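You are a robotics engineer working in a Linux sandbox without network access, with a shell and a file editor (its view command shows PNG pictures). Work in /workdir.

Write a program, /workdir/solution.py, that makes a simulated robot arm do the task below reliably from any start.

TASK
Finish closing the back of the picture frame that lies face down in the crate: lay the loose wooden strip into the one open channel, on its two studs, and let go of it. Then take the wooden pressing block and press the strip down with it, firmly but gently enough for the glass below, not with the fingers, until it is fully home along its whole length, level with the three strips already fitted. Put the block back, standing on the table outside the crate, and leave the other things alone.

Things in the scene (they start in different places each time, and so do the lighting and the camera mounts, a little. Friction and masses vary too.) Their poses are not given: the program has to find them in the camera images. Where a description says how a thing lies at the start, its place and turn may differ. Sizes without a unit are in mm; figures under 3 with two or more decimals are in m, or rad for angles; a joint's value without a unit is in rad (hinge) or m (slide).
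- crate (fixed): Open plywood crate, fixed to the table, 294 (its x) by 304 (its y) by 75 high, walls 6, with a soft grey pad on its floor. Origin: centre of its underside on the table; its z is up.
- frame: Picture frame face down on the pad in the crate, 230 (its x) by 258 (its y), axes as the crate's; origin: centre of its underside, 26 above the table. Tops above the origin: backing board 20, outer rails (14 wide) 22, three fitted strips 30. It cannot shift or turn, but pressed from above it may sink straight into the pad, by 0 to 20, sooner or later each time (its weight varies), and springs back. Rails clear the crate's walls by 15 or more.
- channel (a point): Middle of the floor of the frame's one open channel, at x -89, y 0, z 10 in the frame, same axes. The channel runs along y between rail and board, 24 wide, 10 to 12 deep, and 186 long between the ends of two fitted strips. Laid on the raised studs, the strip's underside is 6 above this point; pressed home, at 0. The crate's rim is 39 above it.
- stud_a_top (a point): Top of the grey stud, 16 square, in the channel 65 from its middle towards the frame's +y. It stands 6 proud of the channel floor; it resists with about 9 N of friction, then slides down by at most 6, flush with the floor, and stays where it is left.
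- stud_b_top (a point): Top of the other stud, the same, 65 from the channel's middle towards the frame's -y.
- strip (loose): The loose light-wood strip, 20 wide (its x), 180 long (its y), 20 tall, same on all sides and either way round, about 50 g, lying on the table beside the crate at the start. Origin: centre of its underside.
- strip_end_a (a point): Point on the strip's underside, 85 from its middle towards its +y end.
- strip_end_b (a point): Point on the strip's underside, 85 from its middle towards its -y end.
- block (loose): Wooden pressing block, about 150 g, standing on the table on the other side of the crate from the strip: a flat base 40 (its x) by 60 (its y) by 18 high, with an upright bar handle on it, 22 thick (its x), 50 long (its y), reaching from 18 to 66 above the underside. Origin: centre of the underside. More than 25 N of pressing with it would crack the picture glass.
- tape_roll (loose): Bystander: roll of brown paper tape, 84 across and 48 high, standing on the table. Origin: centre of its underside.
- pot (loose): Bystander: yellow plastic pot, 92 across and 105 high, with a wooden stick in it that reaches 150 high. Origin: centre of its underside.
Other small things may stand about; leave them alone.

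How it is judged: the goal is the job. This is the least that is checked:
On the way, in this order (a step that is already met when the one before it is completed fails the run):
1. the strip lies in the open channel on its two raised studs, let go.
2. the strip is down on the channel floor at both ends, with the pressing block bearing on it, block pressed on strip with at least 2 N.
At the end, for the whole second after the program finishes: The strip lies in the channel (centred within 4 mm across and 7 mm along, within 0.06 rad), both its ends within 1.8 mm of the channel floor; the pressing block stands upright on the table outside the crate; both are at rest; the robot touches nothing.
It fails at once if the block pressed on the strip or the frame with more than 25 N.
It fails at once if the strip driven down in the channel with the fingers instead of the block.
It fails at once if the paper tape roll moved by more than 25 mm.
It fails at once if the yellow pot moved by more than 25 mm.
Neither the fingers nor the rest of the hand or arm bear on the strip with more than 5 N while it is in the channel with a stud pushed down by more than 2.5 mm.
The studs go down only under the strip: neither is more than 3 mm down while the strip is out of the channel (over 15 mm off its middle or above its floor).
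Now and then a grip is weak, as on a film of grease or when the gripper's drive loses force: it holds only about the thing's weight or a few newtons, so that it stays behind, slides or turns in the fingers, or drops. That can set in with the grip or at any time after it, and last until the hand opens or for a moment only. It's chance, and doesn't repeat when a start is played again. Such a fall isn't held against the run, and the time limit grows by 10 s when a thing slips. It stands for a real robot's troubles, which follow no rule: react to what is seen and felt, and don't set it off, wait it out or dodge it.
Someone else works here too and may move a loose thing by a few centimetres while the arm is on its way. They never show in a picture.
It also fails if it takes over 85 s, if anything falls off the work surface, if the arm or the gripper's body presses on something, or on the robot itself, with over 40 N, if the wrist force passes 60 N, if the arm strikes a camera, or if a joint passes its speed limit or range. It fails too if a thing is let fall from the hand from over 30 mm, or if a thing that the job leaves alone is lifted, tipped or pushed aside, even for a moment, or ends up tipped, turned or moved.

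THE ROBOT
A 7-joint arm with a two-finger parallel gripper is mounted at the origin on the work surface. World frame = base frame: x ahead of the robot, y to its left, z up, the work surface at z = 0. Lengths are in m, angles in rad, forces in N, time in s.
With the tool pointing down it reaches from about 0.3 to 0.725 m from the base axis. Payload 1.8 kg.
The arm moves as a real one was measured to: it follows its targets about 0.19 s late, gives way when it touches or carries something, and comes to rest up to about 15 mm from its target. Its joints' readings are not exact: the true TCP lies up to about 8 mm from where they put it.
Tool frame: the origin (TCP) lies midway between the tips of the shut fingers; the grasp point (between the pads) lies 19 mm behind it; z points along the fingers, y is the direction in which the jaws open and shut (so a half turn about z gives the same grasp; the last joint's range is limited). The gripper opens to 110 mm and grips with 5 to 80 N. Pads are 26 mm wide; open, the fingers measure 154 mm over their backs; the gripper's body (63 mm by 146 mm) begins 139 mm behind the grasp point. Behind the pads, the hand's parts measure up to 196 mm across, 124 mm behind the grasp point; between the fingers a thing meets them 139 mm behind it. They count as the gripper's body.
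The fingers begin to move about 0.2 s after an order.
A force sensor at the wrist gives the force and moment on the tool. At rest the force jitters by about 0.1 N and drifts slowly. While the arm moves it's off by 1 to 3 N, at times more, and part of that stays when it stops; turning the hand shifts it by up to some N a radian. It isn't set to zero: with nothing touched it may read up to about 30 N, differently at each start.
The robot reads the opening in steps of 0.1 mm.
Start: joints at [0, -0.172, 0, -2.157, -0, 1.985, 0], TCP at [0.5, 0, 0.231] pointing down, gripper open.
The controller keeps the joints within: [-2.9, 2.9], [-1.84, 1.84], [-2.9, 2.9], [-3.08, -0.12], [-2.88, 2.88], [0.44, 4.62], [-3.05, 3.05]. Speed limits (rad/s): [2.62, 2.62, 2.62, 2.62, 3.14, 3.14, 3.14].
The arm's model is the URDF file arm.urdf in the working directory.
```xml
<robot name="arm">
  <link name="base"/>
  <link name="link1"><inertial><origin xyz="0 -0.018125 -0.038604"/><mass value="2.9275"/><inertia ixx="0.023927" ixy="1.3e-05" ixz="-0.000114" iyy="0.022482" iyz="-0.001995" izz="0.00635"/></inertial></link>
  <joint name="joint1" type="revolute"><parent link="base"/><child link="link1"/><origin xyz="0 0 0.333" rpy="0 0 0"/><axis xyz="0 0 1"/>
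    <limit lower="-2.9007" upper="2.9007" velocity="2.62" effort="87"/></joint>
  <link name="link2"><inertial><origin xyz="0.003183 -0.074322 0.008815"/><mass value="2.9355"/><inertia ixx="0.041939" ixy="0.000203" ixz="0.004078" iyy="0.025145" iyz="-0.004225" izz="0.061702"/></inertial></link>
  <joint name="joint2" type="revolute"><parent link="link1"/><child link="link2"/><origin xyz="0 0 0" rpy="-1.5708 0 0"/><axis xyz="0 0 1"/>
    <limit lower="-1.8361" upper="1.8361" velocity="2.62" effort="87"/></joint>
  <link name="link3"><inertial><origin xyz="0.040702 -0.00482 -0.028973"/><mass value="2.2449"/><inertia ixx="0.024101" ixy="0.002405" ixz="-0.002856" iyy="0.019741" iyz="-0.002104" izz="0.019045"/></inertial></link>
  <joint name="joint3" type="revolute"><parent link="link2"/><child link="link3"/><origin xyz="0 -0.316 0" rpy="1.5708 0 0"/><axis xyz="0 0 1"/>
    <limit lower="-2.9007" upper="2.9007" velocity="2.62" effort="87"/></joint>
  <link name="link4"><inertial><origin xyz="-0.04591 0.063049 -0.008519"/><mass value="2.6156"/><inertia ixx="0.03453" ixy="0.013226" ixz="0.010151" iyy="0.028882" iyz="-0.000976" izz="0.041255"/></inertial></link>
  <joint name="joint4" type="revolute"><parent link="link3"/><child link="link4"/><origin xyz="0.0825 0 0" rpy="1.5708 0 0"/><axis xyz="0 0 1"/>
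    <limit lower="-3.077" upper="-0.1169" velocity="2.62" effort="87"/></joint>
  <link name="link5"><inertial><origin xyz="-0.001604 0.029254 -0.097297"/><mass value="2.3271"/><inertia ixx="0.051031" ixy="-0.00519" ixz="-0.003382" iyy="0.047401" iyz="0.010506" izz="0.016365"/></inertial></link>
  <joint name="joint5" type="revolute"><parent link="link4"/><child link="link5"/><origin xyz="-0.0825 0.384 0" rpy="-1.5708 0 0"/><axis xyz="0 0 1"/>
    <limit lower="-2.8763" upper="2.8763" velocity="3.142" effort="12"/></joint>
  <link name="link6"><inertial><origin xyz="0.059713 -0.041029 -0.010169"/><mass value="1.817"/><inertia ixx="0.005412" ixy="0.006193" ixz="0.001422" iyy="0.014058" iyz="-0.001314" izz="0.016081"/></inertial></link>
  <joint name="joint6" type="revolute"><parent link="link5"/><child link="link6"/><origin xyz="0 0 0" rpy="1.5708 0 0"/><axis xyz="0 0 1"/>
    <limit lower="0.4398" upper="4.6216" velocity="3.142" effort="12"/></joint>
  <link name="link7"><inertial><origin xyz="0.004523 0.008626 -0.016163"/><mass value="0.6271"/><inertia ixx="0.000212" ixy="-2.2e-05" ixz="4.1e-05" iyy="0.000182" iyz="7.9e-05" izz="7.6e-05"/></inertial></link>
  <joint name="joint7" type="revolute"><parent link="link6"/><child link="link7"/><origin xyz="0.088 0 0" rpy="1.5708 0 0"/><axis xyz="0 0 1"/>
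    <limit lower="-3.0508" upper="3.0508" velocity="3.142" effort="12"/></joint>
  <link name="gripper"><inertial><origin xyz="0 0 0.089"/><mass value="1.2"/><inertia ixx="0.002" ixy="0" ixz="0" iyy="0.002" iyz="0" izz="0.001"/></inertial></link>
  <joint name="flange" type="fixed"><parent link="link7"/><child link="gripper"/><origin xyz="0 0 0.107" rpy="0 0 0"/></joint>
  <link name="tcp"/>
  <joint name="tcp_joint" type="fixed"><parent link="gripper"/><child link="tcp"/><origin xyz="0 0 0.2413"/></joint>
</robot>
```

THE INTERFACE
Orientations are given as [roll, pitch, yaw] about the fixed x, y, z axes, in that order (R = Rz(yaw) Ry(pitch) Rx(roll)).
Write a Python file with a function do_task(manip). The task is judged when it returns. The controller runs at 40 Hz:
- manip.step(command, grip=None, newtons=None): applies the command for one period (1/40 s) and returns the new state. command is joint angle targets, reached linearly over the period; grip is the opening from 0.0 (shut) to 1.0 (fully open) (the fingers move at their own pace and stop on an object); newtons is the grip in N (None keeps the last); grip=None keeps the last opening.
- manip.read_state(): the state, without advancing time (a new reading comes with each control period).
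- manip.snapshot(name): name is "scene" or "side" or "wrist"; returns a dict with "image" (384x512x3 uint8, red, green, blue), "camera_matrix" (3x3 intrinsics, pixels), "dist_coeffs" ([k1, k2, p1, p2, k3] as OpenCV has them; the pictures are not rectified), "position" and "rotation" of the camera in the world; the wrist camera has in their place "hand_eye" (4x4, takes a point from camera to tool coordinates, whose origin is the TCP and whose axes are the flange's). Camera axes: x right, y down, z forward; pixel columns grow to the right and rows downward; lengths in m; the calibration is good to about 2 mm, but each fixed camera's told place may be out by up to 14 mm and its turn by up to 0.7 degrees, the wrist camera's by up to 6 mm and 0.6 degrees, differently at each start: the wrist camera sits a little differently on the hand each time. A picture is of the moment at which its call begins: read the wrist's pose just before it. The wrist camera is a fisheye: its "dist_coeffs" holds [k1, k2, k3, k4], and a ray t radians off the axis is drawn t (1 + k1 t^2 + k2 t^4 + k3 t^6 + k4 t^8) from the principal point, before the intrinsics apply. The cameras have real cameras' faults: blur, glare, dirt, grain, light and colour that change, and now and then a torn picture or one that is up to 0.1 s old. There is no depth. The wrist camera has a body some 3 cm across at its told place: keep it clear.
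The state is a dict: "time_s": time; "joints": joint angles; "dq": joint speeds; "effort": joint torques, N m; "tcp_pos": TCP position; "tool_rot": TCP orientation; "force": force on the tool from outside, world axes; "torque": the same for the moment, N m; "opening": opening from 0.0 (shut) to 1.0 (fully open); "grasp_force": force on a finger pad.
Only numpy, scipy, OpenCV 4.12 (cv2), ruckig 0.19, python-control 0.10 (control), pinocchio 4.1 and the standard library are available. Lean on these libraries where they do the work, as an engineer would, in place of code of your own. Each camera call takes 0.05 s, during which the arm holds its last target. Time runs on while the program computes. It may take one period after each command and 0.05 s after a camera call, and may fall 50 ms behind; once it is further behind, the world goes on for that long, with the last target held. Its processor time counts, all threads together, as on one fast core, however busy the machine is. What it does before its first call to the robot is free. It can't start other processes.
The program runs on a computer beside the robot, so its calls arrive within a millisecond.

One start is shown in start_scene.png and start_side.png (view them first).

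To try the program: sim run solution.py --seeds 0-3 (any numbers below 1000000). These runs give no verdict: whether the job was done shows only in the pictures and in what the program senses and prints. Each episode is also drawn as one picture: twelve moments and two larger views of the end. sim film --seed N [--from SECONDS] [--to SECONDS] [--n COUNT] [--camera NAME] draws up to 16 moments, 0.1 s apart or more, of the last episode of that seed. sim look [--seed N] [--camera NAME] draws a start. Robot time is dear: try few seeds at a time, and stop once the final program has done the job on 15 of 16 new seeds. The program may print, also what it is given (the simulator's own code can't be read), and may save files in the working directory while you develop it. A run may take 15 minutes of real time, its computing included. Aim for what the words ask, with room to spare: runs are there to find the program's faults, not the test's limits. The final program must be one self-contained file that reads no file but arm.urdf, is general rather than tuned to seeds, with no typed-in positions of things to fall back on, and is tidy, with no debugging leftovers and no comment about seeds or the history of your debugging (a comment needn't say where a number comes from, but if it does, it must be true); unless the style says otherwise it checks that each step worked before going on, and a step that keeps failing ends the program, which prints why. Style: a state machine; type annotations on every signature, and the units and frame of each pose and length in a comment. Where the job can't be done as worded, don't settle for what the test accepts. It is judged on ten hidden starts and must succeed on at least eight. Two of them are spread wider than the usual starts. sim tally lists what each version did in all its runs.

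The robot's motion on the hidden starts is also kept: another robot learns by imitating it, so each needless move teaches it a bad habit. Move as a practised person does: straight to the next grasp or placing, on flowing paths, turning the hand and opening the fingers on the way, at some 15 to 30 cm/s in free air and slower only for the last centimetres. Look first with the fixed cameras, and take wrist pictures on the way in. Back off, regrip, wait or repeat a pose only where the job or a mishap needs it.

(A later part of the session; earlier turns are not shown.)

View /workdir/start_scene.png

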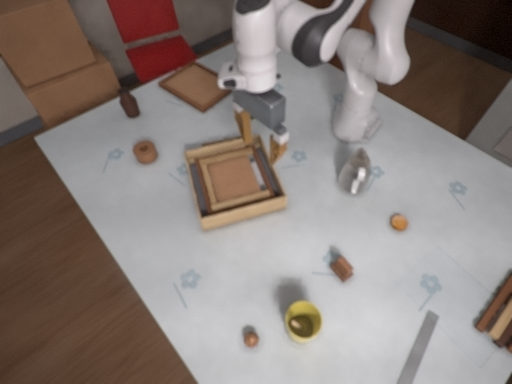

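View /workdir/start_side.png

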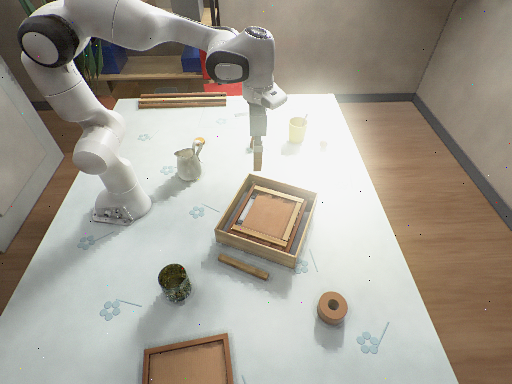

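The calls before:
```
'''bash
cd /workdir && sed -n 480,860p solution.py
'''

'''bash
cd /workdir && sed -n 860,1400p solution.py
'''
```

```text
    yaws = np.radians(degrees + np.arange(-12, 13, 4))
    rough = match_silhouette(views, CRATE, np.r_[centre, 0.0], yaws, 0.04, []).pose
    spread = (0.01, 0.01, 0.003, 0.02, 0.02, 0.05)  # m and rad, crate frame
    best = Sighting(rough, 0.0)
    for shift in sorted(itertools.product((0.0, 0.02, -0.02), repeat=2), key=np.linalg.norm):
        start = fit_outline(wrist, CRATE, rough @ make_pose([*shift, 0.0]), spread, [wrist.hand], (8.0, 4.0, 2.0)).pose
        turned = min((start @ make_pose([0, 0, 0], quarter * np.pi / 2) for quarter in range(4)),
                     key=lambda pose: wood_in_channel(wrist, pose))
        crate = fit_outline(wrist, CRATE, turned, spread, [wrist.hand])
        frame = fit_outline(wrist, FRAME, crate.pose @ make_pose([0, 0, FRAME_HEIGHT]), spread,
                            [wrist.hand, (CRATE_WALLS, crate.pose)], (3.0, 2.0))
        best = max(best, Sighting(crate.pose, min(crate.quality, frame.quality)), key=lambda option: option.quality)
        if best.quality > 0.85:
            break
    return best


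def locate_on_table(views: Sequence[View], shape: Shape, crate: Array,
                    allowed: Callable[[Array], bool]) -> Sighting | None:
    """The best match for a shape among the wood-coloured patches whose middle (m, world x, y) is allowed."""
    covers = [(CRATE, crate)]
    size = np.linalg.norm(np.ptp(shape.solids, axis=(0, 1)))
    found, tried = [], []
    for patch in wood_patches(views, shape.solids[..., 2].max() / 2, covers, fill=2, trim=1):
        centre, sides, degrees = cv2.minAreaRect(patch)
        centre = np.array(centre)
        if not (0.25 < np.hypot(*centre) < 0.76 and 0.4 * size < max(sides) < size + 0.1 and allowed(centre)):
            continue
        if any(np.linalg.norm(centre - other) < 0.025 for other in tried):
            continue
        tried.append(centre)
        if max(sides) > 3.5 * min(sides):
            yaws = np.radians(degrees + 90 * (sides[0] > sides[1]) + np.arange(-8, 9, 4))
        else:
            yaws = np.radians(np.arange(0, 180, 15))
        match = match_silhouette(views, shape, np.r_[centre, 0.0], yaws, 0.025 + abs(max(sides) - size) / 2, covers)
        if match.quality > 0.25 and not looks_round(views, match, covers):
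            found.append(match)
    return max(found, key=lambda sighting: sighting.quality, default=None)


def locate_camera_mount(view: View, opening: float) -> Sighting:
    """The correction (tool frame) to the wrist camera's place that the fingers show, `opening` (m) apart."""
    solids = finger_solids(opening, 0.065, 0.0003, 0.0255)
    edges = [edge_samples(solid, lightness=-2.0) for solid in solids]
    fingers = Shape(solids, [rows[rows[:, 2] > -0.06] for rows in edges])
    spread = (0.004, 0.004, 0.003, 0.005, 0.005, 0.005)  # m and rad, tool frame
    seen = max((fit_outline(view, fingers, view.tool @ make_pose([x, y, 0.0]), spread, [], (5.0, 3.0, 2.0, 2.0))
                for x, y in itertools.product((-0.0025, 0.0025), repeat=2)), key=lambda sighting: sighting.quality)
    return Sighting(relative(seen.pose, view.tool), seen.quality)


# -------------------------------------------------------------------------------------- motion

PERIOD = 0.025            # s
FULL_OPENING = 0.110      # m
TRAVEL_SPEED = 0.28       # m/s
CLIMB_SPEED = 0.22        # m/s
TURN_SPEED = 1.3          # rad/s
POINT_DOWN = make_pose([0, 0, 0], roll=np.pi)

# Approximate model of the arm's servo: springs and dampers in each joint and at the flange
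# (SI units), dry friction in each joint (N m), and the delay with which a command takes effect.
JOINT_SPRING, FLANGE_SPRING = np.diag([38.0, 30, 53, 26, 35, 25, 11]), np.diag([390.0] * 3 + [14.0] * 3)
JOINT_DAMPER, FLANGE_DAMPER = np.diag([4.3, 6.5, 5.2, 5.7, 3, 2.1, 1.3]), np.diag([36.0] * 3 + [1.8] * 3)
JOINT_FRICTION = np.array([0.68, 1.03, 0.40, 0.88, 1.08, 0.57, 0.38])
DELAY_PERIODS = 4


class Ramp:
    """Jerk-limited motion of some coordinates (m or rad) to a goal that may change at any time."""

    def __init__(self, start: Sequence[float], acceleration: Sequence[float], jerk: Sequence[float]) -> None:
        count = len(start)
        self.planner = ruckig.Ruckig(count, PERIOD)
        self.request, self.result = ruckig.InputParameter(count), ruckig.OutputParameter(count)
        self.request.max_acceleration, self.request.max_jerk = list(acceleration), list(jerk)
        self.time_left = 0.0  # s
        self.rest_at(start)

    @property
    def value(self) -> Array:
        """Where the coordinates are now."""
        return np.array(self.request.current_position)

    @property
    def velocity(self) -> Array:
        """How fast the coordinates change now."""
        return np.array(self.request.current_velocity)

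    @property
    def to_go(self) -> Array:
        """The goal less the present value."""
        return np.array(self.request.target_position) - self.value

    def rest_at(self, value: Sequence[float]) -> None:
        """Stand still at `value` from now on."""
        self.request.current_position = list(value)
        self.request.current_velocity = self.request.current_acceleration = [0.0] * len(value)
        self.aim(value, [1.0] * len(value))

    def aim(self, goal: Sequence[float], speed: Sequence[float]) -> None:
        """Head for `goal` at no more than `speed` (m/s or rad/s)."""
        self.request.control_interface = ruckig.ControlInterface.Position
        self.request.target_position, self.request.max_velocity = list(goal), list(speed)
        self.request.target_velocity = [0.0] * len(goal)

    def cruise(self, velocity: Sequence[float]) -> None:
        """Change smoothly to a velocity (m/s or rad/s), with no goal."""
        self.request.control_interface = ruckig.ControlInterface.Velocity
        self.request.target_velocity = list(velocity)

    def advance(self) -> Array:
        """Move on by one period and return the new value."""
        try:
            self.request.synchronization = ruckig.Synchronization.Phase
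            self.planner.update(self.request, self.result)
        except ruckig.RuckigError:  # a vanishingly short move can't always be synchronised
            self.request.synchronization = ruckig.Synchronization.No
            self.request.current_velocity = np.round(self.velocity, 6).tolist()
            self.request.current_acceleration = np.round(self.request.current_acceleration, 4).tolist()
            self.planner.update(self.request, self.result)
        self.result.pass_to_input(self.request)
        self.time_left = max(self.result.trajectory.duration - self.result.time, 0.0)
        return self.value


class Arm:
    """Moves the TCP smoothly and accurately, presses with it, works the jaws and takes pictures."""

    def __init__(self, manip: Any) -> None:
        self.model = pin.buildModelFromUrdf("arm.urdf")
        self.data = self.model.createData()
        self.manip = manip
        self.state = manip.read_state()
        self.mount = np.eye(4)             # correction to the wrist camera's place, tool frame
        self.jaws = (FULL_OPENING, 20.0)   # ordered opening (m) and grip (N)
        self.load = 0.0                    # weight carried, N
        self.push: float | None = None     # downward force (N) ordered in place of a height
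        start = self.coordinates(self.tool, 0.0)
        # Two ramps: x, y, yaw, pitch and roll together, and the height on its own (m and rad, world).
        self.across = Ramp(start[:5], [0.7, 0.7, 3.5, 1.5, 1.5], [3.5, 3.5, 18.0, 8.0, 8.0])
        self.height = Ramp(start[5:], [0.8], [5.0])
        self.plan = deque([np.array(self.state["joints"])] * (DELAY_PERIODS + 2), maxlen=DELAY_PERIODS + 2)
        self.plan_time = self.time
        self.trim = np.zeros(7)            # integral term, N m
        self.forces = deque([self.force], maxlen=140)  # N, the last few seconds

    @property
    def time(self) -> float:
        """Time (s) of the last reading."""
        return self.state["time_s"]

    @property
    def tool(self) -> Array:
        """The TCP's pose in the world, by the joint readings."""
        return make_pose(self.state["tcp_pos"], *self.state["tool_rot"][::-1])

    @property
    def z(self) -> float:
        """The TCP's height (m, world)."""
        return self.state["tcp_pos"][2]

    @property
    def opening(self) -> float:
        """Gap (m) between the fingers."""
        return self.state["opening"] * FULL_OPENING

    @property
    def force(self) -> float:
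        """Upward force (N, world, not zeroed) on the tool."""
        return self.state["force"][2]

    @property
    def recent_force(self) -> float:
        """The typical upward force reading (N, world) over the last half second."""
        return float(np.median(list(self.forces)[-20:]))

    @property
    def climb_rate(self) -> float:
        """The TCP's upward speed (m/s, world)."""
        return self.jacobian(self.state["joints"], "tcp")[2] @ self.state["dq"]

    @property
    def stopping_distance(self) -> float:
        """Roughly how far (m) the TCP would still travel sideways if it braked now."""
        return 0.3 * float(np.linalg.norm(self.across.velocity[:2]))

    @staticmethod
    def coordinates(tool: Array, bearing: float) -> Array:
        """x, y (m), yaw, pitch, roll (rad) and z (m) of a tool pose, the yaw nearest `bearing` (rad); world."""
        roll, pitch, yaw = pin.rpy.matrixToRpy((tool @ POINT_DOWN)[:3, :3])
        return np.r_[tool[:2, 3], bearing + 2 * half_turn((yaw - bearing) / 2), pitch, roll, tool[2, 3]]

    def turn_cost(self, tool: Array) -> float:
        """How far (rad) the hand must turn to reach a tool pose; much more near the last joint's limit."""
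        bearing = np.arctan2(tool[1, 3], tool[0, 3])
        yaw = self.coordinates(tool, bearing)[2]
        under_way = abs(yaw - self.across.value[2] - self.across.to_go[2]) < 0.5  # no change of mind for a trifle
        return abs(yaw - self.across.value[2]) + 10.0 * (abs(yaw - bearing) > (2.88 if under_way else 2.5))

    def aim(self, tool: Array) -> None:
        """Head for a tool pose (world) in all but height."""
        goal = self.coordinates(tool, np.arctan2(tool[1, 3], tool[0, 3]))[:5]
        speed = round(TRAVEL_SPEED * max(np.abs(unit(goal[:2] - self.across.value[:2])).max(), 0.7), 2)
        self.across.aim(goal.round(6), [speed, speed, TURN_SPEED, 0.5, 0.5])

    def jacobian(self, joints: Array, link: str) -> Array:
        """Jacobian of a link's origin, in world axes, at the given joint angles (rad)."""
        return pin.computeFrameJacobian(self.model, self.data, joints, self.model.getFrameId(link),
                                        pin.LOCAL_WORLD_ALIGNED)

    def solve_joints(self, tool: Array) -> Array:
        """Joint angles (rad) for a tool pose (world) near the last one, with the elbow kept upright."""
        joints = self.plan[-1]
        for _ in range(3):
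            jacobian = np.vstack([self.jacobian(joints, "tcp"), np.eye(7)[2]])
            pin.framesForwardKinematics(self.model, self.data, joints)
            now = self.data.oMf[self.model.getFrameId("tcp")]
            error = np.r_[tool[:3, 3] - now.translation, pin.log3(tool[:3, :3] @ now.rotation.T), -joints[2]]
            joints = joints + np.linalg.solve(jacobian.T @ jacobian + 1e-4 * np.eye(7), jacobian.T @ error)
        reach = 0.7 * PERIOD * self.model.velocityLimit
        joints = np.clip(joints, self.plan[-1] - reach, self.plan[-1] + reach)
        return np.clip(joints, self.model.lowerPositionLimit + 0.1, self.model.upperPositionLimit - 0.1)

    def advance_plan(self) -> None:
        """Extend the planned joint path by the periods that have passed."""
        for _ in range(int(np.clip(round((self.time - self.plan_time) / PERIOD), 1, 4))):
            if self.push is not None:
                self.height.rest_at([self.z])
            x, y, *angles = self.across.advance()
            self.plan.append(self.solve_joints(make_pose([x, y, *self.height.advance()], *angles) @ POINT_DOWN))
        if self.push is not None:
            self.plan.extend([self.plan[-1]] * len(self.plan))
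        self.plan_time = self.time

    def step(self, lead: float = 0.0) -> None:
        """Run one period, making up for the servo's lag and friction; aim `lead` (s) further ahead."""
        self.advance_plan()
        plan = self.plan
        speed = (3 * plan[-1] - 4 * plan[-2] + plan[-3]) / (2 * PERIOD)
        acceleration = (plan[-1] - 2 * plan[-2] + plan[-3]) / PERIOD ** 2
        error = plan[1] - self.state["joints"]
        speed_error = (plan[2] - plan[0]) / (2 * PERIOD) - self.state["dq"]
        flange = self.jacobian(plan[-1], "gripper")
        spring = JOINT_SPRING + flange.T @ FLANGE_SPRING @ flange
        damper = JOINT_DAMPER + flange.T @ FLANGE_DAMPER @ flange
        self.trim = np.clip(self.trim + 2.5 * PERIOD * spring @ np.clip(error, -0.005, 0.005), -3.0, 3.0)
        torque = (damper @ speed + pin.crba(self.model, self.data, plan[-1]) @ acceleration
                  + JOINT_FRICTION * np.tanh(speed / 0.003) + self.trim
                  + self.jacobian(plan[-1], "tcp")[2] * (self.load - (self.push or 0.0)))
        command = plan[-1] + lead * speed + np.linalg.solve(spring, torque) + 0.9 * error + 0.04 * speed_error
        self.state = self.manip.step(command, self.jaws[0] / FULL_OPENING, self.jaws[1])
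        self.forces.append(self.force)

    def wait(self, seconds: float) -> None:
        """Keep following the present goal for a time (s)."""
        for _ in range(round(seconds / PERIOD)):
            self.step()

    def is_held_up(self) -> bool:
        """Whether the hand is sinking clearly less fast than planned, or lags above its path."""
        upward = self.jacobian(self.plan[1], "tcp")[2]
        planned = upward @ (self.plan[2] - self.plan[0]) / (2 * PERIOD)  # m/s
        lag = upward @ (self.state["joints"] - self.plan[1])  # m
        return (planned < -0.006 and self.climb_rate > 0.5 * planned) or lag > 0.002

    def brake(self) -> None:
        """Come to a smooth stop; a hand that has all but stopped, as on contact, rests at its present height."""
        self.across.cruise([0.0] * 5)
        self.height.cruise([0.0])
        if abs(self.climb_rate) < 0.03 and np.abs(self.across.velocity).max() < 0.02:
            self.push = 0.0
            self.step()
        self.push = None

    def look(self, camera: str = "wrist") -> View:
        """Take a picture without stopping."""
        self.step(lead=PERIOD)  # the target is held for two periods during the exposure
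        tool, opening = self.tool, self.opening
        shot = self.manip.snapshot(camera)
        self.state = self.manip.read_state()
        return View(shot, tool, opening, self.mount)


# ------------------------------------------------------------------------------------- the job

CLEAR_HEIGHT = 0.112      # m, world: the lowest point of the hand or its load while it travels
LOOK_INTERVAL = 0.25      # s between wrist pictures on the way in
TOUCH_FORCE = 2.0         # N
TOUCH_SPEED = 0.013       # m/s
MIDDLE_FORCE = 21.0       # N, shared by the two studs
END_FORCE = 18.0          # N, borne mostly by one stud
GAUGE_FORCES = (4.0, 7.0, 10.0)  # N, too little to move the studs from the middle
END_PLACE = 0.045         # m from the channel's middle
CLEAR_SIGHTING = 0.65     # share of an outline that must lie on the picture's edges
MAX_TRIES = 5             # of any one state

# How far a guessed pose may be out, along (m) and about (rad) the thing's own x, y and z.
ROUGH = (0.008, 0.008, 0.008, 0.008, 0.008, 0.15)
ROUGH_AT_KNOWN_HEIGHT = (0.008, 0.008, 0.0005, 0.004, 0.004, 0.15)
CLOSE = (0.003, 0.003, 0.002, 0.01, 0.01, 0.03)
GRIPPED = (0.0007, 0.004, 0.0015, 0.005, 0.005, 0.01)
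SHIFTED = (0.0005, 0.004, 0.002, 0.08, 0.005, 0.005)


class State(Enum):
    """The steps of the job; each has a method of `Job` with its name."""
    SURVEY = auto()
    FIND_STRIP = auto()
    PICK_STRIP = auto()
    LAY_STRIP = auto()
    FIND_BLOCK = auto()
    PICK_BLOCK = auto()
    PRESS_MIDDLE = auto()
    PRESS_ENDS = auto()
    RETURN_BLOCK = auto()
    CHECK_BLOCK = auto()
    DONE = auto()


class Setback(Exception):
    """A step did not work; the message says why, and `remedy` is the state that may help, if known."""

    def __init__(self, message: str, remedy: State | None = None) -> None:
        super().__init__(message)
        self.remedy = remedy


@dataclass
class Thing:
    """A loose thing that the robot handles."""
    name: str
    shape: Shape
    shape_over_wood: Shape
    width: float                  # m, between the jaws
    height: float                 # m
    grip_height: float            # m, of the TCP above the thing's underside
    grip_force: float             # N
    weight: float                 # N
    pose: Array | None = None     # where it lies or last lay, world
    in_hand: Array | None = None  # where it is held, tool frame
    may_have_shifted: bool = False  # in the fingers, since it was gripped

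    def grasps(self) -> list[Array]:
        """The two tool poses (world) that grip it from above, across its x."""
        return [self.pose @ make_pose([0, 0, self.grip_height], turn) @ POINT_DOWN for turn in (np.pi / 2, -np.pi / 2)]


def gauge_heights(record: Sequence[tuple[float, float]]) -> Array:
    """Heights (m, world) at GAUGE_FORCES, from pairs of a mostly growing force (N) and a height (m, world)."""
    forces, heights = np.transpose(record)
    return np.interp(GAUGE_FORCES, np.minimum.accumulate(forces[::-1])[::-1], heights)


class Job:
    """The state machine, and what it knows about the scene."""

    def __init__(self, manip: Any) -> None:
        self.arm = Arm(manip)
        self.strip = Thing("strip", STRIP, STRIP_OVER_WOOD, width=STRIP_SIZE, height=STRIP_SIZE,
                           grip_height=0.009, grip_force=30.0, weight=0.5)
        self.block = Thing("block", BLOCK, BLOCK_OVER_WOOD, width=HANDLE_WIDTH, height=BLOCK_HEIGHT,
                           grip_height=0.025, grip_force=60.0, weight=1.5)
        self.held: Thing | None = None
        self.crate = np.eye(4)                  # pose in the world
        self.table_height = 0.0                 # m, world, as the joint readings have it
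        self.block_home: Array | None = None    # where the block was first gripped, world
        self.raised: Array | None = None        # m, world: the block's gauge heights on the raised strip
        self.laid = self.pressed = False

    def run(self) -> None:
        """Go from state to state until the job is done or a state keeps failing."""
        state, failures = State.SURVEY, dict.fromkeys(State, 0)
        while state is not State.DONE:
            try:
                state = getattr(self, state.name.lower())()
            except Setback as setback:
                failures[state] += 1
                print(f"{self.arm.time:.1f} s, {state.name}: {setback}")
                if failures[state] >= MAX_TRIES:
```

```text
                if failures[state] >= MAX_TRIES:
                    print(f"Giving up: {state.name} failed {MAX_TRIES} times.")
                    return
                state = setback.remedy or self.after_setback(state)
        print("Done: the strip is home and the block is back on the table.")

    def after_setback(self, state: State) -> State:
        """Try the state again if the hand still has its load; if not, look for the thing first."""
        if state is State.SURVEY or self.held:
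            return state
        return State.FIND_BLOCK if self.laid else State.FIND_STRIP

    # ---- states

    def survey(self) -> State:
        """Find the crate, the strip and the block, and the wrist camera's true place, before moving."""
        arm = self.arm
        arm.mount = np.eye(4)
        views = [arm.look("scene"), arm.look("side")]
        correction = locate_camera_mount(arm.look(), arm.opening)
        if correction.quality < 0.5:
            raise Setback("the wrist camera does not show the fingers")
        arm.mount = correction.pose
        views.append(arm.look())
        crate = locate_crate(views)
        if crate is None or crate.quality < 0.75:
            raise Setback("the crate with the frame is not to be seen")
        self.crate = crate.pose
        self.table_height = self.crate[2, 3]
        strip = locate_on_table(views, STRIP, self.crate, lambda place: True)
        if strip is None:
            raise Setback("the strip is not to be seen")
        self.strip.pose = self.resting(self.strip, strip.pose)
        block = locate_on_table(views, BLOCK, self.crate, lambda place: np.linalg.norm(place - strip.pose[:2, 3]) > 0.3)
        if block is not None:
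            self.block.pose = self.resting(self.block, block.pose)
        return State.PICK_STRIP

    def find_strip(self) -> State:
        """Look for the strip after a mishap; it may have fallen right into the channel."""
        self.find(self.strip)
        if self.in_channel(self.strip.pose, 0.008) and self.strip_is_laid(0.85):
            self.laid = True
            return State.PICK_BLOCK
        return State.PICK_STRIP

    def pick_strip(self) -> State:
        """Grip the strip by the upper half of its middle, so that the fingers will clear the rail."""
        self.pick(self.strip)
        return State.LAY_STRIP

    def lay_strip(self) -> State:
        """Lower the strip onto the studs and let go.

        In a weak grip the strip gives way without a touch being felt, so the hand goes hardly
        lower than the studs' height: the fingertips must stay out of the channel.
        """
        self.set_down(lambda: self.over_channel(STUD_TRAVEL), 0.0025, self.watch_channel)
        seat = relative(self.channel, self.arm.tool @ self.strip.in_hand)[2, 3]  # m above the channel's floor
        if seat > STUD_TRAVEL + (0.012 if self.strip.may_have_shifted else 0.0025):
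            self.strip.may_have_shifted = True
            raise Setback("the strip touched down above the studs")
        self.let_go()
        self.laid = self.strip_is_laid(0.6)
        if not self.laid:
            raise Setback("the strip does not lie in the channel")
        return State.PICK_BLOCK

    def find_block(self) -> State:
        """Look for the block after a mishap."""
        self.find(self.block)
        return State.CHECK_BLOCK if self.pressed and self.block_stands() else State.PICK_BLOCK

    def pick_block(self) -> State:
        """Grip the block by its handle."""
        if self.block.pose is None:
            return State.FIND_BLOCK
        self.pick(self.block)
        if self.block_home is None:
            self.block_home = self.block.pose
        return State.RETURN_BLOCK if self.pressed else State.PRESS_MIDDLE

    def press_middle(self) -> State:
        """Press on the strip's middle, and check that it has gone down by the studs' travel."""
        before, after = self.press(0.0, MIDDLE_FORCE)
        if self.raised is None:
            self.raised = before
        travel = np.min(self.raised - after)  # the least, as the block may also have slid in the fingers
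        if travel < STUD_TRAVEL - 0.0015:
            raise Setback(f"the strip is only {travel * 1000:.1f} mm down", State.PRESS_ENDS)
        print(f"The block went down {travel * 1000:.1f} mm with the strip.")
        slid = STRIP_SIZE - relative(self.channel, self.arm.tool @ self.block.in_hand)[2, 3]  # m, up the fingers
        self.block.in_hand = self.block.in_hand @ make_pose([0, 0, slid])
        self.pressed = True
        return State.RETURN_BLOCK

    def press_ends(self) -> State:
        """Press near each stud in turn, for when the two together resist too much."""
        for along in (END_PLACE, -END_PLACE):
            self.press(along, END_FORCE)
        return State.PRESS_MIDDLE

    def return_block(self) -> State:
        """Stand the block where it was taken from."""
        if not self.set_down(lambda: self.carrying_to(self.block_home), 0.02, None):
            raise Setback("the block did not meet the table")
        self.let_go()
        return State.CHECK_BLOCK

    def check_block(self) -> State:
        """Draw the hand clear, and make sure that the block stands on the table."""
        self.rise(self.table_height + BLOCK_HEIGHT + 0.03)
        if not self.block_stands():
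            raise Setback("the block does not stand on the table")
        return State.DONE

    # ---- the scene

    @property
    def frame(self) -> Array:
        """The picture frame's pose in the world."""
        return self.crate @ make_pose([0, 0, FRAME_HEIGHT])

    @property
    def channel(self) -> Array:
        """Pose (world) of the middle of the channel's floor."""
        return self.frame @ CHANNEL

    def level(self, position: Sequence[float], yaw: float) -> Array:
        """Pose (world) at a position (m) and yaw (rad), level with the crate as the joint readings have it."""
        pose = self.crate @ make_pose([0, 0, 0], yaw - yaw_of(self.crate))
        pose[:3, 3] = position
        return pose

    def crate_gap(self, points: Array) -> Array:
        """How far (m) points (m, world) are outside the crate's outline, seen from above; negative inside."""
        return (np.abs(transform(np.linalg.inv(self.crate), points)[..., :2]) - CRATE_HALF).max(axis=-1)

    def in_crate(self, thing: Thing, pose: Array) -> bool:
        """Whether some of a thing at `pose` (world) is over the crate."""
        return self.crate_gap(transform(pose, thing.shape.edges[:, :3])).min() < -0.003

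    def resting(self, thing: Thing, pose: Array) -> Array:
        """The pose (world) in which a thing rests at the x, y and yaw of `pose` (world)."""
        if not self.in_crate(thing, pose):
            return self.level([*pose[:2, 3], self.table_height], yaw_of(pose))
        supports = list(SUPPORTS)
        if thing is self.block:
            supports.append(transform(CHANNEL, STRIP_BOX) + [0.0, 0.0, FRAME_HEIGHT + STUD_TRAVEL * (not self.pressed)])
        return self.crate @ settle(thing.shape, relative(self.crate, pose), np.array(supports), thing is self.block)

    def in_channel(self, pose: Array, play: float) -> bool:
        """Whether both ends of a strip at `pose` (world) are within about `play` (m) of their places."""
        seat = relative(self.channel, pose)
        return abs(seat[0, 3]) + 0.09 * abs(seat[0, 1]) < play and abs(seat[1, 3]) < play + 0.0015

    def carrying_to(self, pose: Array) -> Array:
        """The tool pose (world) that brings the held thing to `pose` (world), either way round."""
        return min((pose @ make_pose([0, 0, 0], turn) @ np.linalg.inv(self.held.in_hand) for turn in (0.0, np.pi)),
                   key=self.arm.turn_cost)

    def over_channel(self, height: float, along: float = 0.0) -> Array:
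        """The tool pose (world) with the held thing at `along` and `height` (m, channel frame)."""
        return self.carrying_to(self.channel @ make_pose([0.0, along, height]))

    # ---- looking

    def track_on_table(self, view: View, thing: Thing) -> Sighting:
        """Find a thing on the table in a wrist picture, even some centimetres from its last pose."""
        is_strip = thing is self.strip
        yaws = yaw_of(thing.pose) + np.arange(-5, 6) * (0.09 if is_strip else 0.28)
        covers = [(CRATE, self.crate)]
        rough = match_silhouette([view], thing.shape, np.r_[thing.pose[:2, 3], self.table_height], yaws, 0.07, covers)
        if rough.quality < 0.25 or (not is_strip and looks_round([view], rough, covers)):
            return Sighting(rough.pose, 0.0)
        return fit_outline(view, thing.shape, self.level(rough.pose[:3, 3], yaw_of(rough.pose)),
                           ROUGH if is_strip else ROUGH_AT_KNOWN_HEIGHT, [view.hand, *covers])

    def track_in_crate(self, view: View, thing: Thing, guess: Array) -> Sighting:
        """Refine the pose `guess` (world) of a thing lying in the crate; what it rests on gives its height."""
        seen = Sighting(guess, 0.0)
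        middle = np.array([0.0, 0.0, thing.height / 2])
        for _ in range(3):
            pose = self.resting(thing, seen.pose)
            was, now = transform(seen.pose, middle), transform(pose, middle)
            pose[:3, 3] += was - now + (was - view.eye) * (now[2] - was[2]) / (was[2] - view.eye[2])  # same sight line
            seen = fit_outline(view, thing.shape_over_wood, pose, ROUGH_AT_KNOWN_HEIGHT,
                               [view.hand, (CRATE_WALLS, self.crate)], (5.0, 2.0))
        return seen

    def search_crate(self, view: View, thing: Thing) -> Sighting:
        """Search a wrist picture for a thing that fell into or onto the crate, around its last pose."""
        near = np.r_[thing.pose[:2, 3], self.frame[2, 3] + 0.028]  # m, world
        span = 0.08 if thing is self.strip else 0.05  # m
        matches = match_edges(view, thing.shape, near, span, [(CRATE_WALLS, self.crate), (FRAME, self.frame)])
        if thing is self.strip:
            shifts = [(0.0, 0.0), (0.0, -0.015), (0.0, 0.015)]
            filled = wood_in_channel(view, self.crate) > 0.2
            guesses = [self.channel @ make_pose([0.0, 0.0, STUD_TRAVEL])] if filled else []
        else:
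            shifts = list(itertools.product((0.0, -0.008, 0.008), repeat=2))
            guesses = [self.resting(thing, thing.pose)]
        guesses += [match.pose @ make_pose([*shift, 0.0]) for match in matches for shift in shifts]
        return max((self.track_in_crate(view, thing, pose) for pose in guesses),
                   key=lambda sighting: sighting.quality)

    def find(self, thing: Thing) -> None:
        """Search for a thing from above its last place, from higher up each time it is not found.

        A block that lies on its side is not recognised, and so is never gripped.
        """
        arm = self.arm
        by_crate = thing.pose is not None and self.crate_gap(thing.pose[:3, 3]) < 0.07
        self.rise(CLEAR_HEIGHT + (0.03 if by_crate else -0.02), early=0.02)
        arm.jaws = (0.08, thing.grip_force)
        if thing.pose is not None and np.linalg.norm((thing.pose - arm.tool)[:2, 3]) + arm.stopping_distance > 0.03:
            arm.aim(self.level(thing.pose[:3, 3], arm.across.value[2]) @ POINT_DOWN)
        arm.wait(0.25)
        arm.wait(arm.across.time_left + 0.15)
        view = arm.look()
        if thing.pose is not None:
            seen = self.track_on_table(view, thing)
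            if seen.quality > 0.9 and not self.in_crate(thing, seen.pose):
                thing.pose = seen.pose
                return
            if self.crate_gap(thing.pose[:3, 3]) < 0.12:
                seen = self.search_crate(view, thing)
                if seen.quality > CLEAR_SIGHTING and self.in_crate(thing, seen.pose):
                    thing.pose = seen.pose
                    return
        seen = locate_on_table([arm.look("scene"), arm.look("side"), view], thing.shape, self.crate, lambda place: True)
        if seen is None or seen.quality < 0.43:
            self.rise(min(arm.z + 0.05, 0.22))
            raise Setback(f"the {thing.name} is not to be seen")
        thing.pose = self.resting(thing, seen.pose)

    def watch_channel(self, view: View) -> bool:
        """Update the crate's pose, and a shifted strip's, from a wrist picture; False if it is unclear."""
        covers = [view.hand, (CRATE_WALLS, self.crate)]
        if self.held is not self.strip:
            covers.append((STRIP, self.strip.pose))
        elif self.strip.may_have_shifted:
            seen = fit_outline(view, STRIP_OVER_WOOD, view.tool @ self.strip.in_hand, SHIFTED, [view.hand], (7, 4, 2))
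            shift = relative(view.tool @ self.strip.in_hand, seen.pose)
            if seen.quality > 0.85 and (abs(shift[1, 3]) > 0.0015 or abs(shift[2, 1]) > 0.08):
                self.strip.in_hand = self.strip.in_hand @ shift
        if self.held:
            covers.append((self.held.shape, view.tool @ self.held.in_hand))
        seen = fit_outline(view, FRAME, self.frame, ROUGH, covers)
        if seen.quality < 0.8:
            wider = fit_outline(view, CRATE, self.crate, ROUGH, [view.hand, *covers[2:]], (10.0, 5.0, 2.0))
            again = fit_outline(view, FRAME, wider.pose @ make_pose([0, 0, FRAME_HEIGHT]), ROUGH, covers)
            seen = max(seen, again, key=lambda sighting: sighting.quality)
        if seen.quality < CLEAR_SIGHTING:
            return False
        self.crate = seen.pose @ make_pose([0, 0, -FRAME_HEIGHT])
        if self.held is self.strip:  # the crate's apparent tilt is really the hand's, and skews the way still to go
            drop = relative(self.channel, view.tool @ self.strip.in_hand)[2, 3] - STUD_TRAVEL
            self.crate[:2, 3] += self.crate[:2, 2] * drop
        return True

    def strip_is_laid(self, quality: float) -> bool:
        """Whether a wrist picture shows the strip lying in the channel, with at least this quality."""
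        for _ in range(3):
            view = self.arm.look()
            frame_seen = self.watch_channel(view)
            seen = fit_outline(view, STRIP_OVER_WOOD, self.strip.pose, CLOSE, [view.hand])
            if frame_seen and seen.quality > quality and self.in_channel(seen.pose, 0.003):
                return True
        return False

    def block_stands(self) -> bool:
        """Whether a wrist picture shows the block upright on the table, near its last pose."""
        return not self.in_crate(self.block, self.block.pose) and any(
            self.track_on_table(self.arm.look(), self.block).quality > CLEAR_SIGHTING for _ in range(3))

    # ---- moving

    def step(self) -> None:
        """Run one period, and stop if the load has left the fingers."""
        arm = self.arm
        arm.step()
        if self.held and arm.opening < self.held.width - 0.009:
            thing, self.held, arm.load = self.held, None, 0.0
            thing.pose = arm.tool @ thing.in_hand
            arm.brake()
            raise Setback(f"the {thing.name} slipped from the fingers")

    def rise(self, height: float, early: float = 0.002) -> None:
        """Go up to `height` (m, world) unless above it already; return `early` (m) before getting there."""
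        if self.arm.height.value[0] < height:
            self.arm.height.aim([height], [CLIMB_SPEED])
        while self.arm.height.value[0] < height - early:
            self.step()

    def depart(self, goal: Array, hover: float) -> float:
        """Start upwards for a move to the tool pose `goal` (world); returns the height (m, world) to cross at.

        A short move that passes no wall of the crate needs only `hover` (m) above the goal.
        """
        arm = self.arm
        gaps = self.crate_gap(np.linspace(arm.tool[:3, 3], goal[:3, 3], 5))
        if np.linalg.norm((goal - arm.tool)[:2, 3]) < 0.1 and arm.turn_cost(goal) < 0.2 and abs(gaps).min() > 0.035:
            clear = max(goal[2, 3], arm.z if self.held else 0.0) + hover
            self.rise(clear, early=0.008)
            return clear
        clear = max(CLEAR_HEIGHT, goal[2, 3] + hover)
        if self.held:  # go straight up until a thing left behind would be out of the fingers
            free = arm.z + self.held.height - self.held.grip_height
            clear = max(CLEAR_HEIGHT + self.held.grip_height, min(free + 0.025, 0.17))
        self.rise(clear, early=0.03)
        return clear

    def approach(self, target: Callable[[], Array], hover: float, speeds: tuple[float, float], overshoot: float,
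                 watch: Callable[[View], bool] | None) -> bool:
        """Rise, cross and come down on the tool pose `target()` (world) in one arc; True if it ends in a touch.

        `watch` gets wrist pictures on the way in and may move the target. The hand goes lower than
        `hover` (m) above the target only when it is in line and has had a clear picture from there.
        `speeds` (m/s) are the descent's greatest and last; it ends `overshoot` (m) below the target.
        """
        arm, goal = self.arm, target()
        clear = self.depart(goal, hover)
        tolerance = 0.003 if self.held else 0.007  # m
        next_look, sure, unclear = 0.0, watch is None, 0
        deadline = arm.time + 10.0
        while arm.time < deadline and unclear < 6:
            arm.aim(goal)
            self.step()
            to_go = arm.across.to_go  # `off` is the way left (m) for the tips of the load or the fingers
            off = np.linalg.norm(to_go[:2]) + (0.09 if self.held else 0.03) * np.linalg.norm(to_go[2:])
            noise = 40.0 * abs(arm.climb_rate) + 8.0 * (off > tolerance)  # N; the sensor errs more in motion
            if arm.force - arm.recent_force > TOUCH_FORCE + noise and arm.is_held_up():
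                arm.brake()
                return True
            height = arm.height.value[0] + 0.08 * arm.height.velocity[0]  # m, world, a moment ahead
            above = height - goal[2, 3]
            if above < 0.001 - overshoot or (not self.held and sure and off < tolerance and above < 0.015):
                arm.height.aim([goal[2, 3] - overshoot], [max(-arm.height.velocity[0], speeds[1]) + 0.02])
                if arm.height.to_go[0] > -0.0005:
                    return False
                continue
            speed = min(speeds[1] + 3.5 * max(above - 0.004, 0.0), speeds[0])
            if off > 0.03:  # still crossing: get down to the clear height just in time
                lowest = clear - 0.012 * (arm.height.velocity[0] < -0.03)  # keep a descent from higher up going
                speed = min((height - lowest) / max(arm.across.time_left - 0.3, 0.15), CLIMB_SPEED)
            elif off > tolerance or not sure:
                speed = min(speed, 5.0 * (above - hover))
            elif self.held is self.strip and above > 0.006 and np.linalg.norm((goal - arm.tool)[:2, 3]) > 0.0012:
                speed = min(speed, 5.0 * (above - 0.008))  # stay above the rail until the hand is truly in line
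            if speed > 0.0:
                arm.height.cruise([-speed])
            elif off > 0.03 and (arm.height.velocity[0] > 0 or above < hover):
                arm.height.aim([clear], [CLIMB_SPEED])
            else:
                arm.height.cruise([0.0])
            if watch and off < 0.09 and (above > hover - 0.012 or not sure) and arm.time >= next_look:
                next_look = arm.time + LOOK_INTERVAL
                seen = watch(arm.look())
                unclear = 0 if seen else unclear + 1
                goal, previous = target(), goal
                steady = off < 0.04 and np.linalg.norm((goal - previous)[:2, 3]) < tolerance
                sure = (off < 0.01 or steady) if seen else (sure and unclear < 2)
        arm.brake()
        raise Setback("the target does not look right from close by" if unclear else "the hand did not get there")

    def set_down(self, target: Callable[[], Array], overshoot: float, watch: Callable[[View], bool] | None) -> bool:
        """Carry the held thing to the tool pose `target()` (world); True if it touches within `overshoot` (m) of it."""
        touched = self.approach(target, 0.02, (0.07 if watch else 0.15, TOUCH_SPEED), overshoot, watch)
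        if np.linalg.norm((target() - self.arm.tool)[:2, 3]) > 0.006:
            raise Setback(f"the {self.held.name} met something on the way")
        return touched

    def jaw_opening(self, thing: Thing) -> float:
        """Opening (m) with room around the thing that keeps the fingers' backs off the crate's walls."""
        for room in (0.028, 0.022, 0.016):
            reach = (thing.width + room) / 2 + 0.028
            gaps = self.crate_gap(transform(thing.pose, box((-reach, reach), (-0.013, 0.013), (0.0, 0.0))))
            if gaps.min() > 0.0 or gaps.max() < -0.006:
                return thing.width + room
        return thing.width + 0.012

    def pick(self, thing: Thing) -> None:
        """Reach for a thing, following it with the wrist camera, and grip it."""
        arm = self.arm
        in_crate = self.in_crate(thing, thing.pose)
        heights = []

        def grasp() -> Array:
            arm.jaws = (self.jaw_opening(thing), thing.grip_force)
            return min(thing.grasps(), key=arm.turn_cost)

        def watch(view: View) -> bool:
            seen = self.track_in_crate(view, thing, thing.pose) if in_crate else self.track_on_table(view, thing)
            if seen.quality < CLEAR_SIGHTING:
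                return False
            thing.pose = seen.pose
            if not in_crate:  # a picture that is late shows the thing too low, so the higher readings count
                heights.append(seen.pose[2, 3])
                height = np.percentile([self.table_height, *heights[-4:]], 60)
                thing.pose = self.level([*seen.pose[:2, 3], height], yaw_of(seen.pose))
            return True

        if self.approach(grasp, thing.height - thing.grip_height + 0.012, (0.11, 0.03), 0.0, watch):
            raise Setback(f"the fingers met something on the way to the {thing.name}")
        arm.jaws = (0.0, thing.grip_force)
        arm.wait(0.4)
        if not -0.008 < arm.opening - thing.width < 0.002:
            grasp()
            arm.wait(0.3)
            raise Setback(f"the fingers did not close on the {thing.name}")
        self.measure_grip(thing, in_crate)
        self.held, arm.load, thing.may_have_shifted = thing, thing.weight, False

    def measure_grip(self, thing: Thing, in_crate: bool) -> None:
        """Note how a thing that has just been gripped sits in the hand."""
        shape = thing.shape_over_wood if in_crate else thing.shape
        hand = self.arm.tool @ POINT_DOWN
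        before = relative(hand, thing.pose)  # the jaws have since centred it and turned it square
        thing.pose = hand @ make_pose(before[:3, 3] * [1, 0, 1], np.copysign(np.pi / 2, yaw_of(before)))
        for _ in range(3):
            view = self.arm.look()
            seen = fit_outline(view, shape, thing.pose, GRIPPED, [view.hand, (CRATE_WALLS, self.crate)])
            if seen.quality > CLEAR_SIGHTING:
                thing.pose = seen.pose
                break
        thing.in_hand = relative(view.tool, thing.pose)

    def let_go(self) -> None:
        """Open the fingers just enough to free the held thing."""
        arm, thing = self.arm, self.held
        arm.jaws = (thing.width + 0.018, thing.grip_force)
        arm.wait(0.1)  # the hand settles while the order to the fingers is on its way
        arm.brake()
        thing.pose = arm.tool @ thing.in_hand
        self.held, arm.load = None, 0.0
        arm.wait(0.175)

    def press(self, along: float, force: float) -> tuple[Array, Array]:
        """Press the block on the strip with `force` (N), `along` (m) from the channel's middle.

        Returns the height (m, world) of the block's underside as the force passed each of
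        GAUGE_FORCES, first rising and then falling. At equal force the frame has sunk equally far
        into the pad, so the differences show the strip's own travel.
        """
        arm, block = self.arm, self.block
        if not self.set_down(lambda: self.over_channel(STRIP_SIZE + STUD_TRAVEL, along), 0.02, self.watch_channel):
            raise Setback("the block did not meet the strip")
        # A block sliding in a weak grip bears on the strip unnoticed, so earlier readings bound the zero.
        zero = min(arm.recent_force, np.percentile(arm.forces, 25) + 1.0)
        start = arm.z
        drive = 6.0  # N; it acts through a soft spring, so that the hand can't gather speed when the studs yield

        def push() -> tuple[float, float]:
            arm.push = drive - 600.0 * (start - arm.z)
            self.step()
            return arm.force - zero, (arm.tool @ block.in_hand)[2, 3]

        rising, held_for, deadline = [push()], 0.0, arm.time + 8.0
        while held_for < 0.3 and arm.time < deadline:
            felt, sinking = rising[-1][0], -arm.climb_rate
            held_for = held_for + PERIOD if felt > force - 1.2 and sinking < 0.003 else 0.0
            drive += PERIOD * np.clip(4.0 * (force - felt - 400.0 * sinking), -40.0, 12.0)
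            rising.append(push())
        falling, deadline = [rising[-1]], arm.time + 4.0
        while falling[-1][0] > 2.0 and arm.time < deadline:
            drive -= 30.0 * PERIOD
            falling.append(push())
        arm.push = None
        return gauge_heights(rising), gauge_heights(falling[::-1])


def do_task(manip: Any) -> None:
    """Close the back of the picture frame."""
    Job(manip).run()
```

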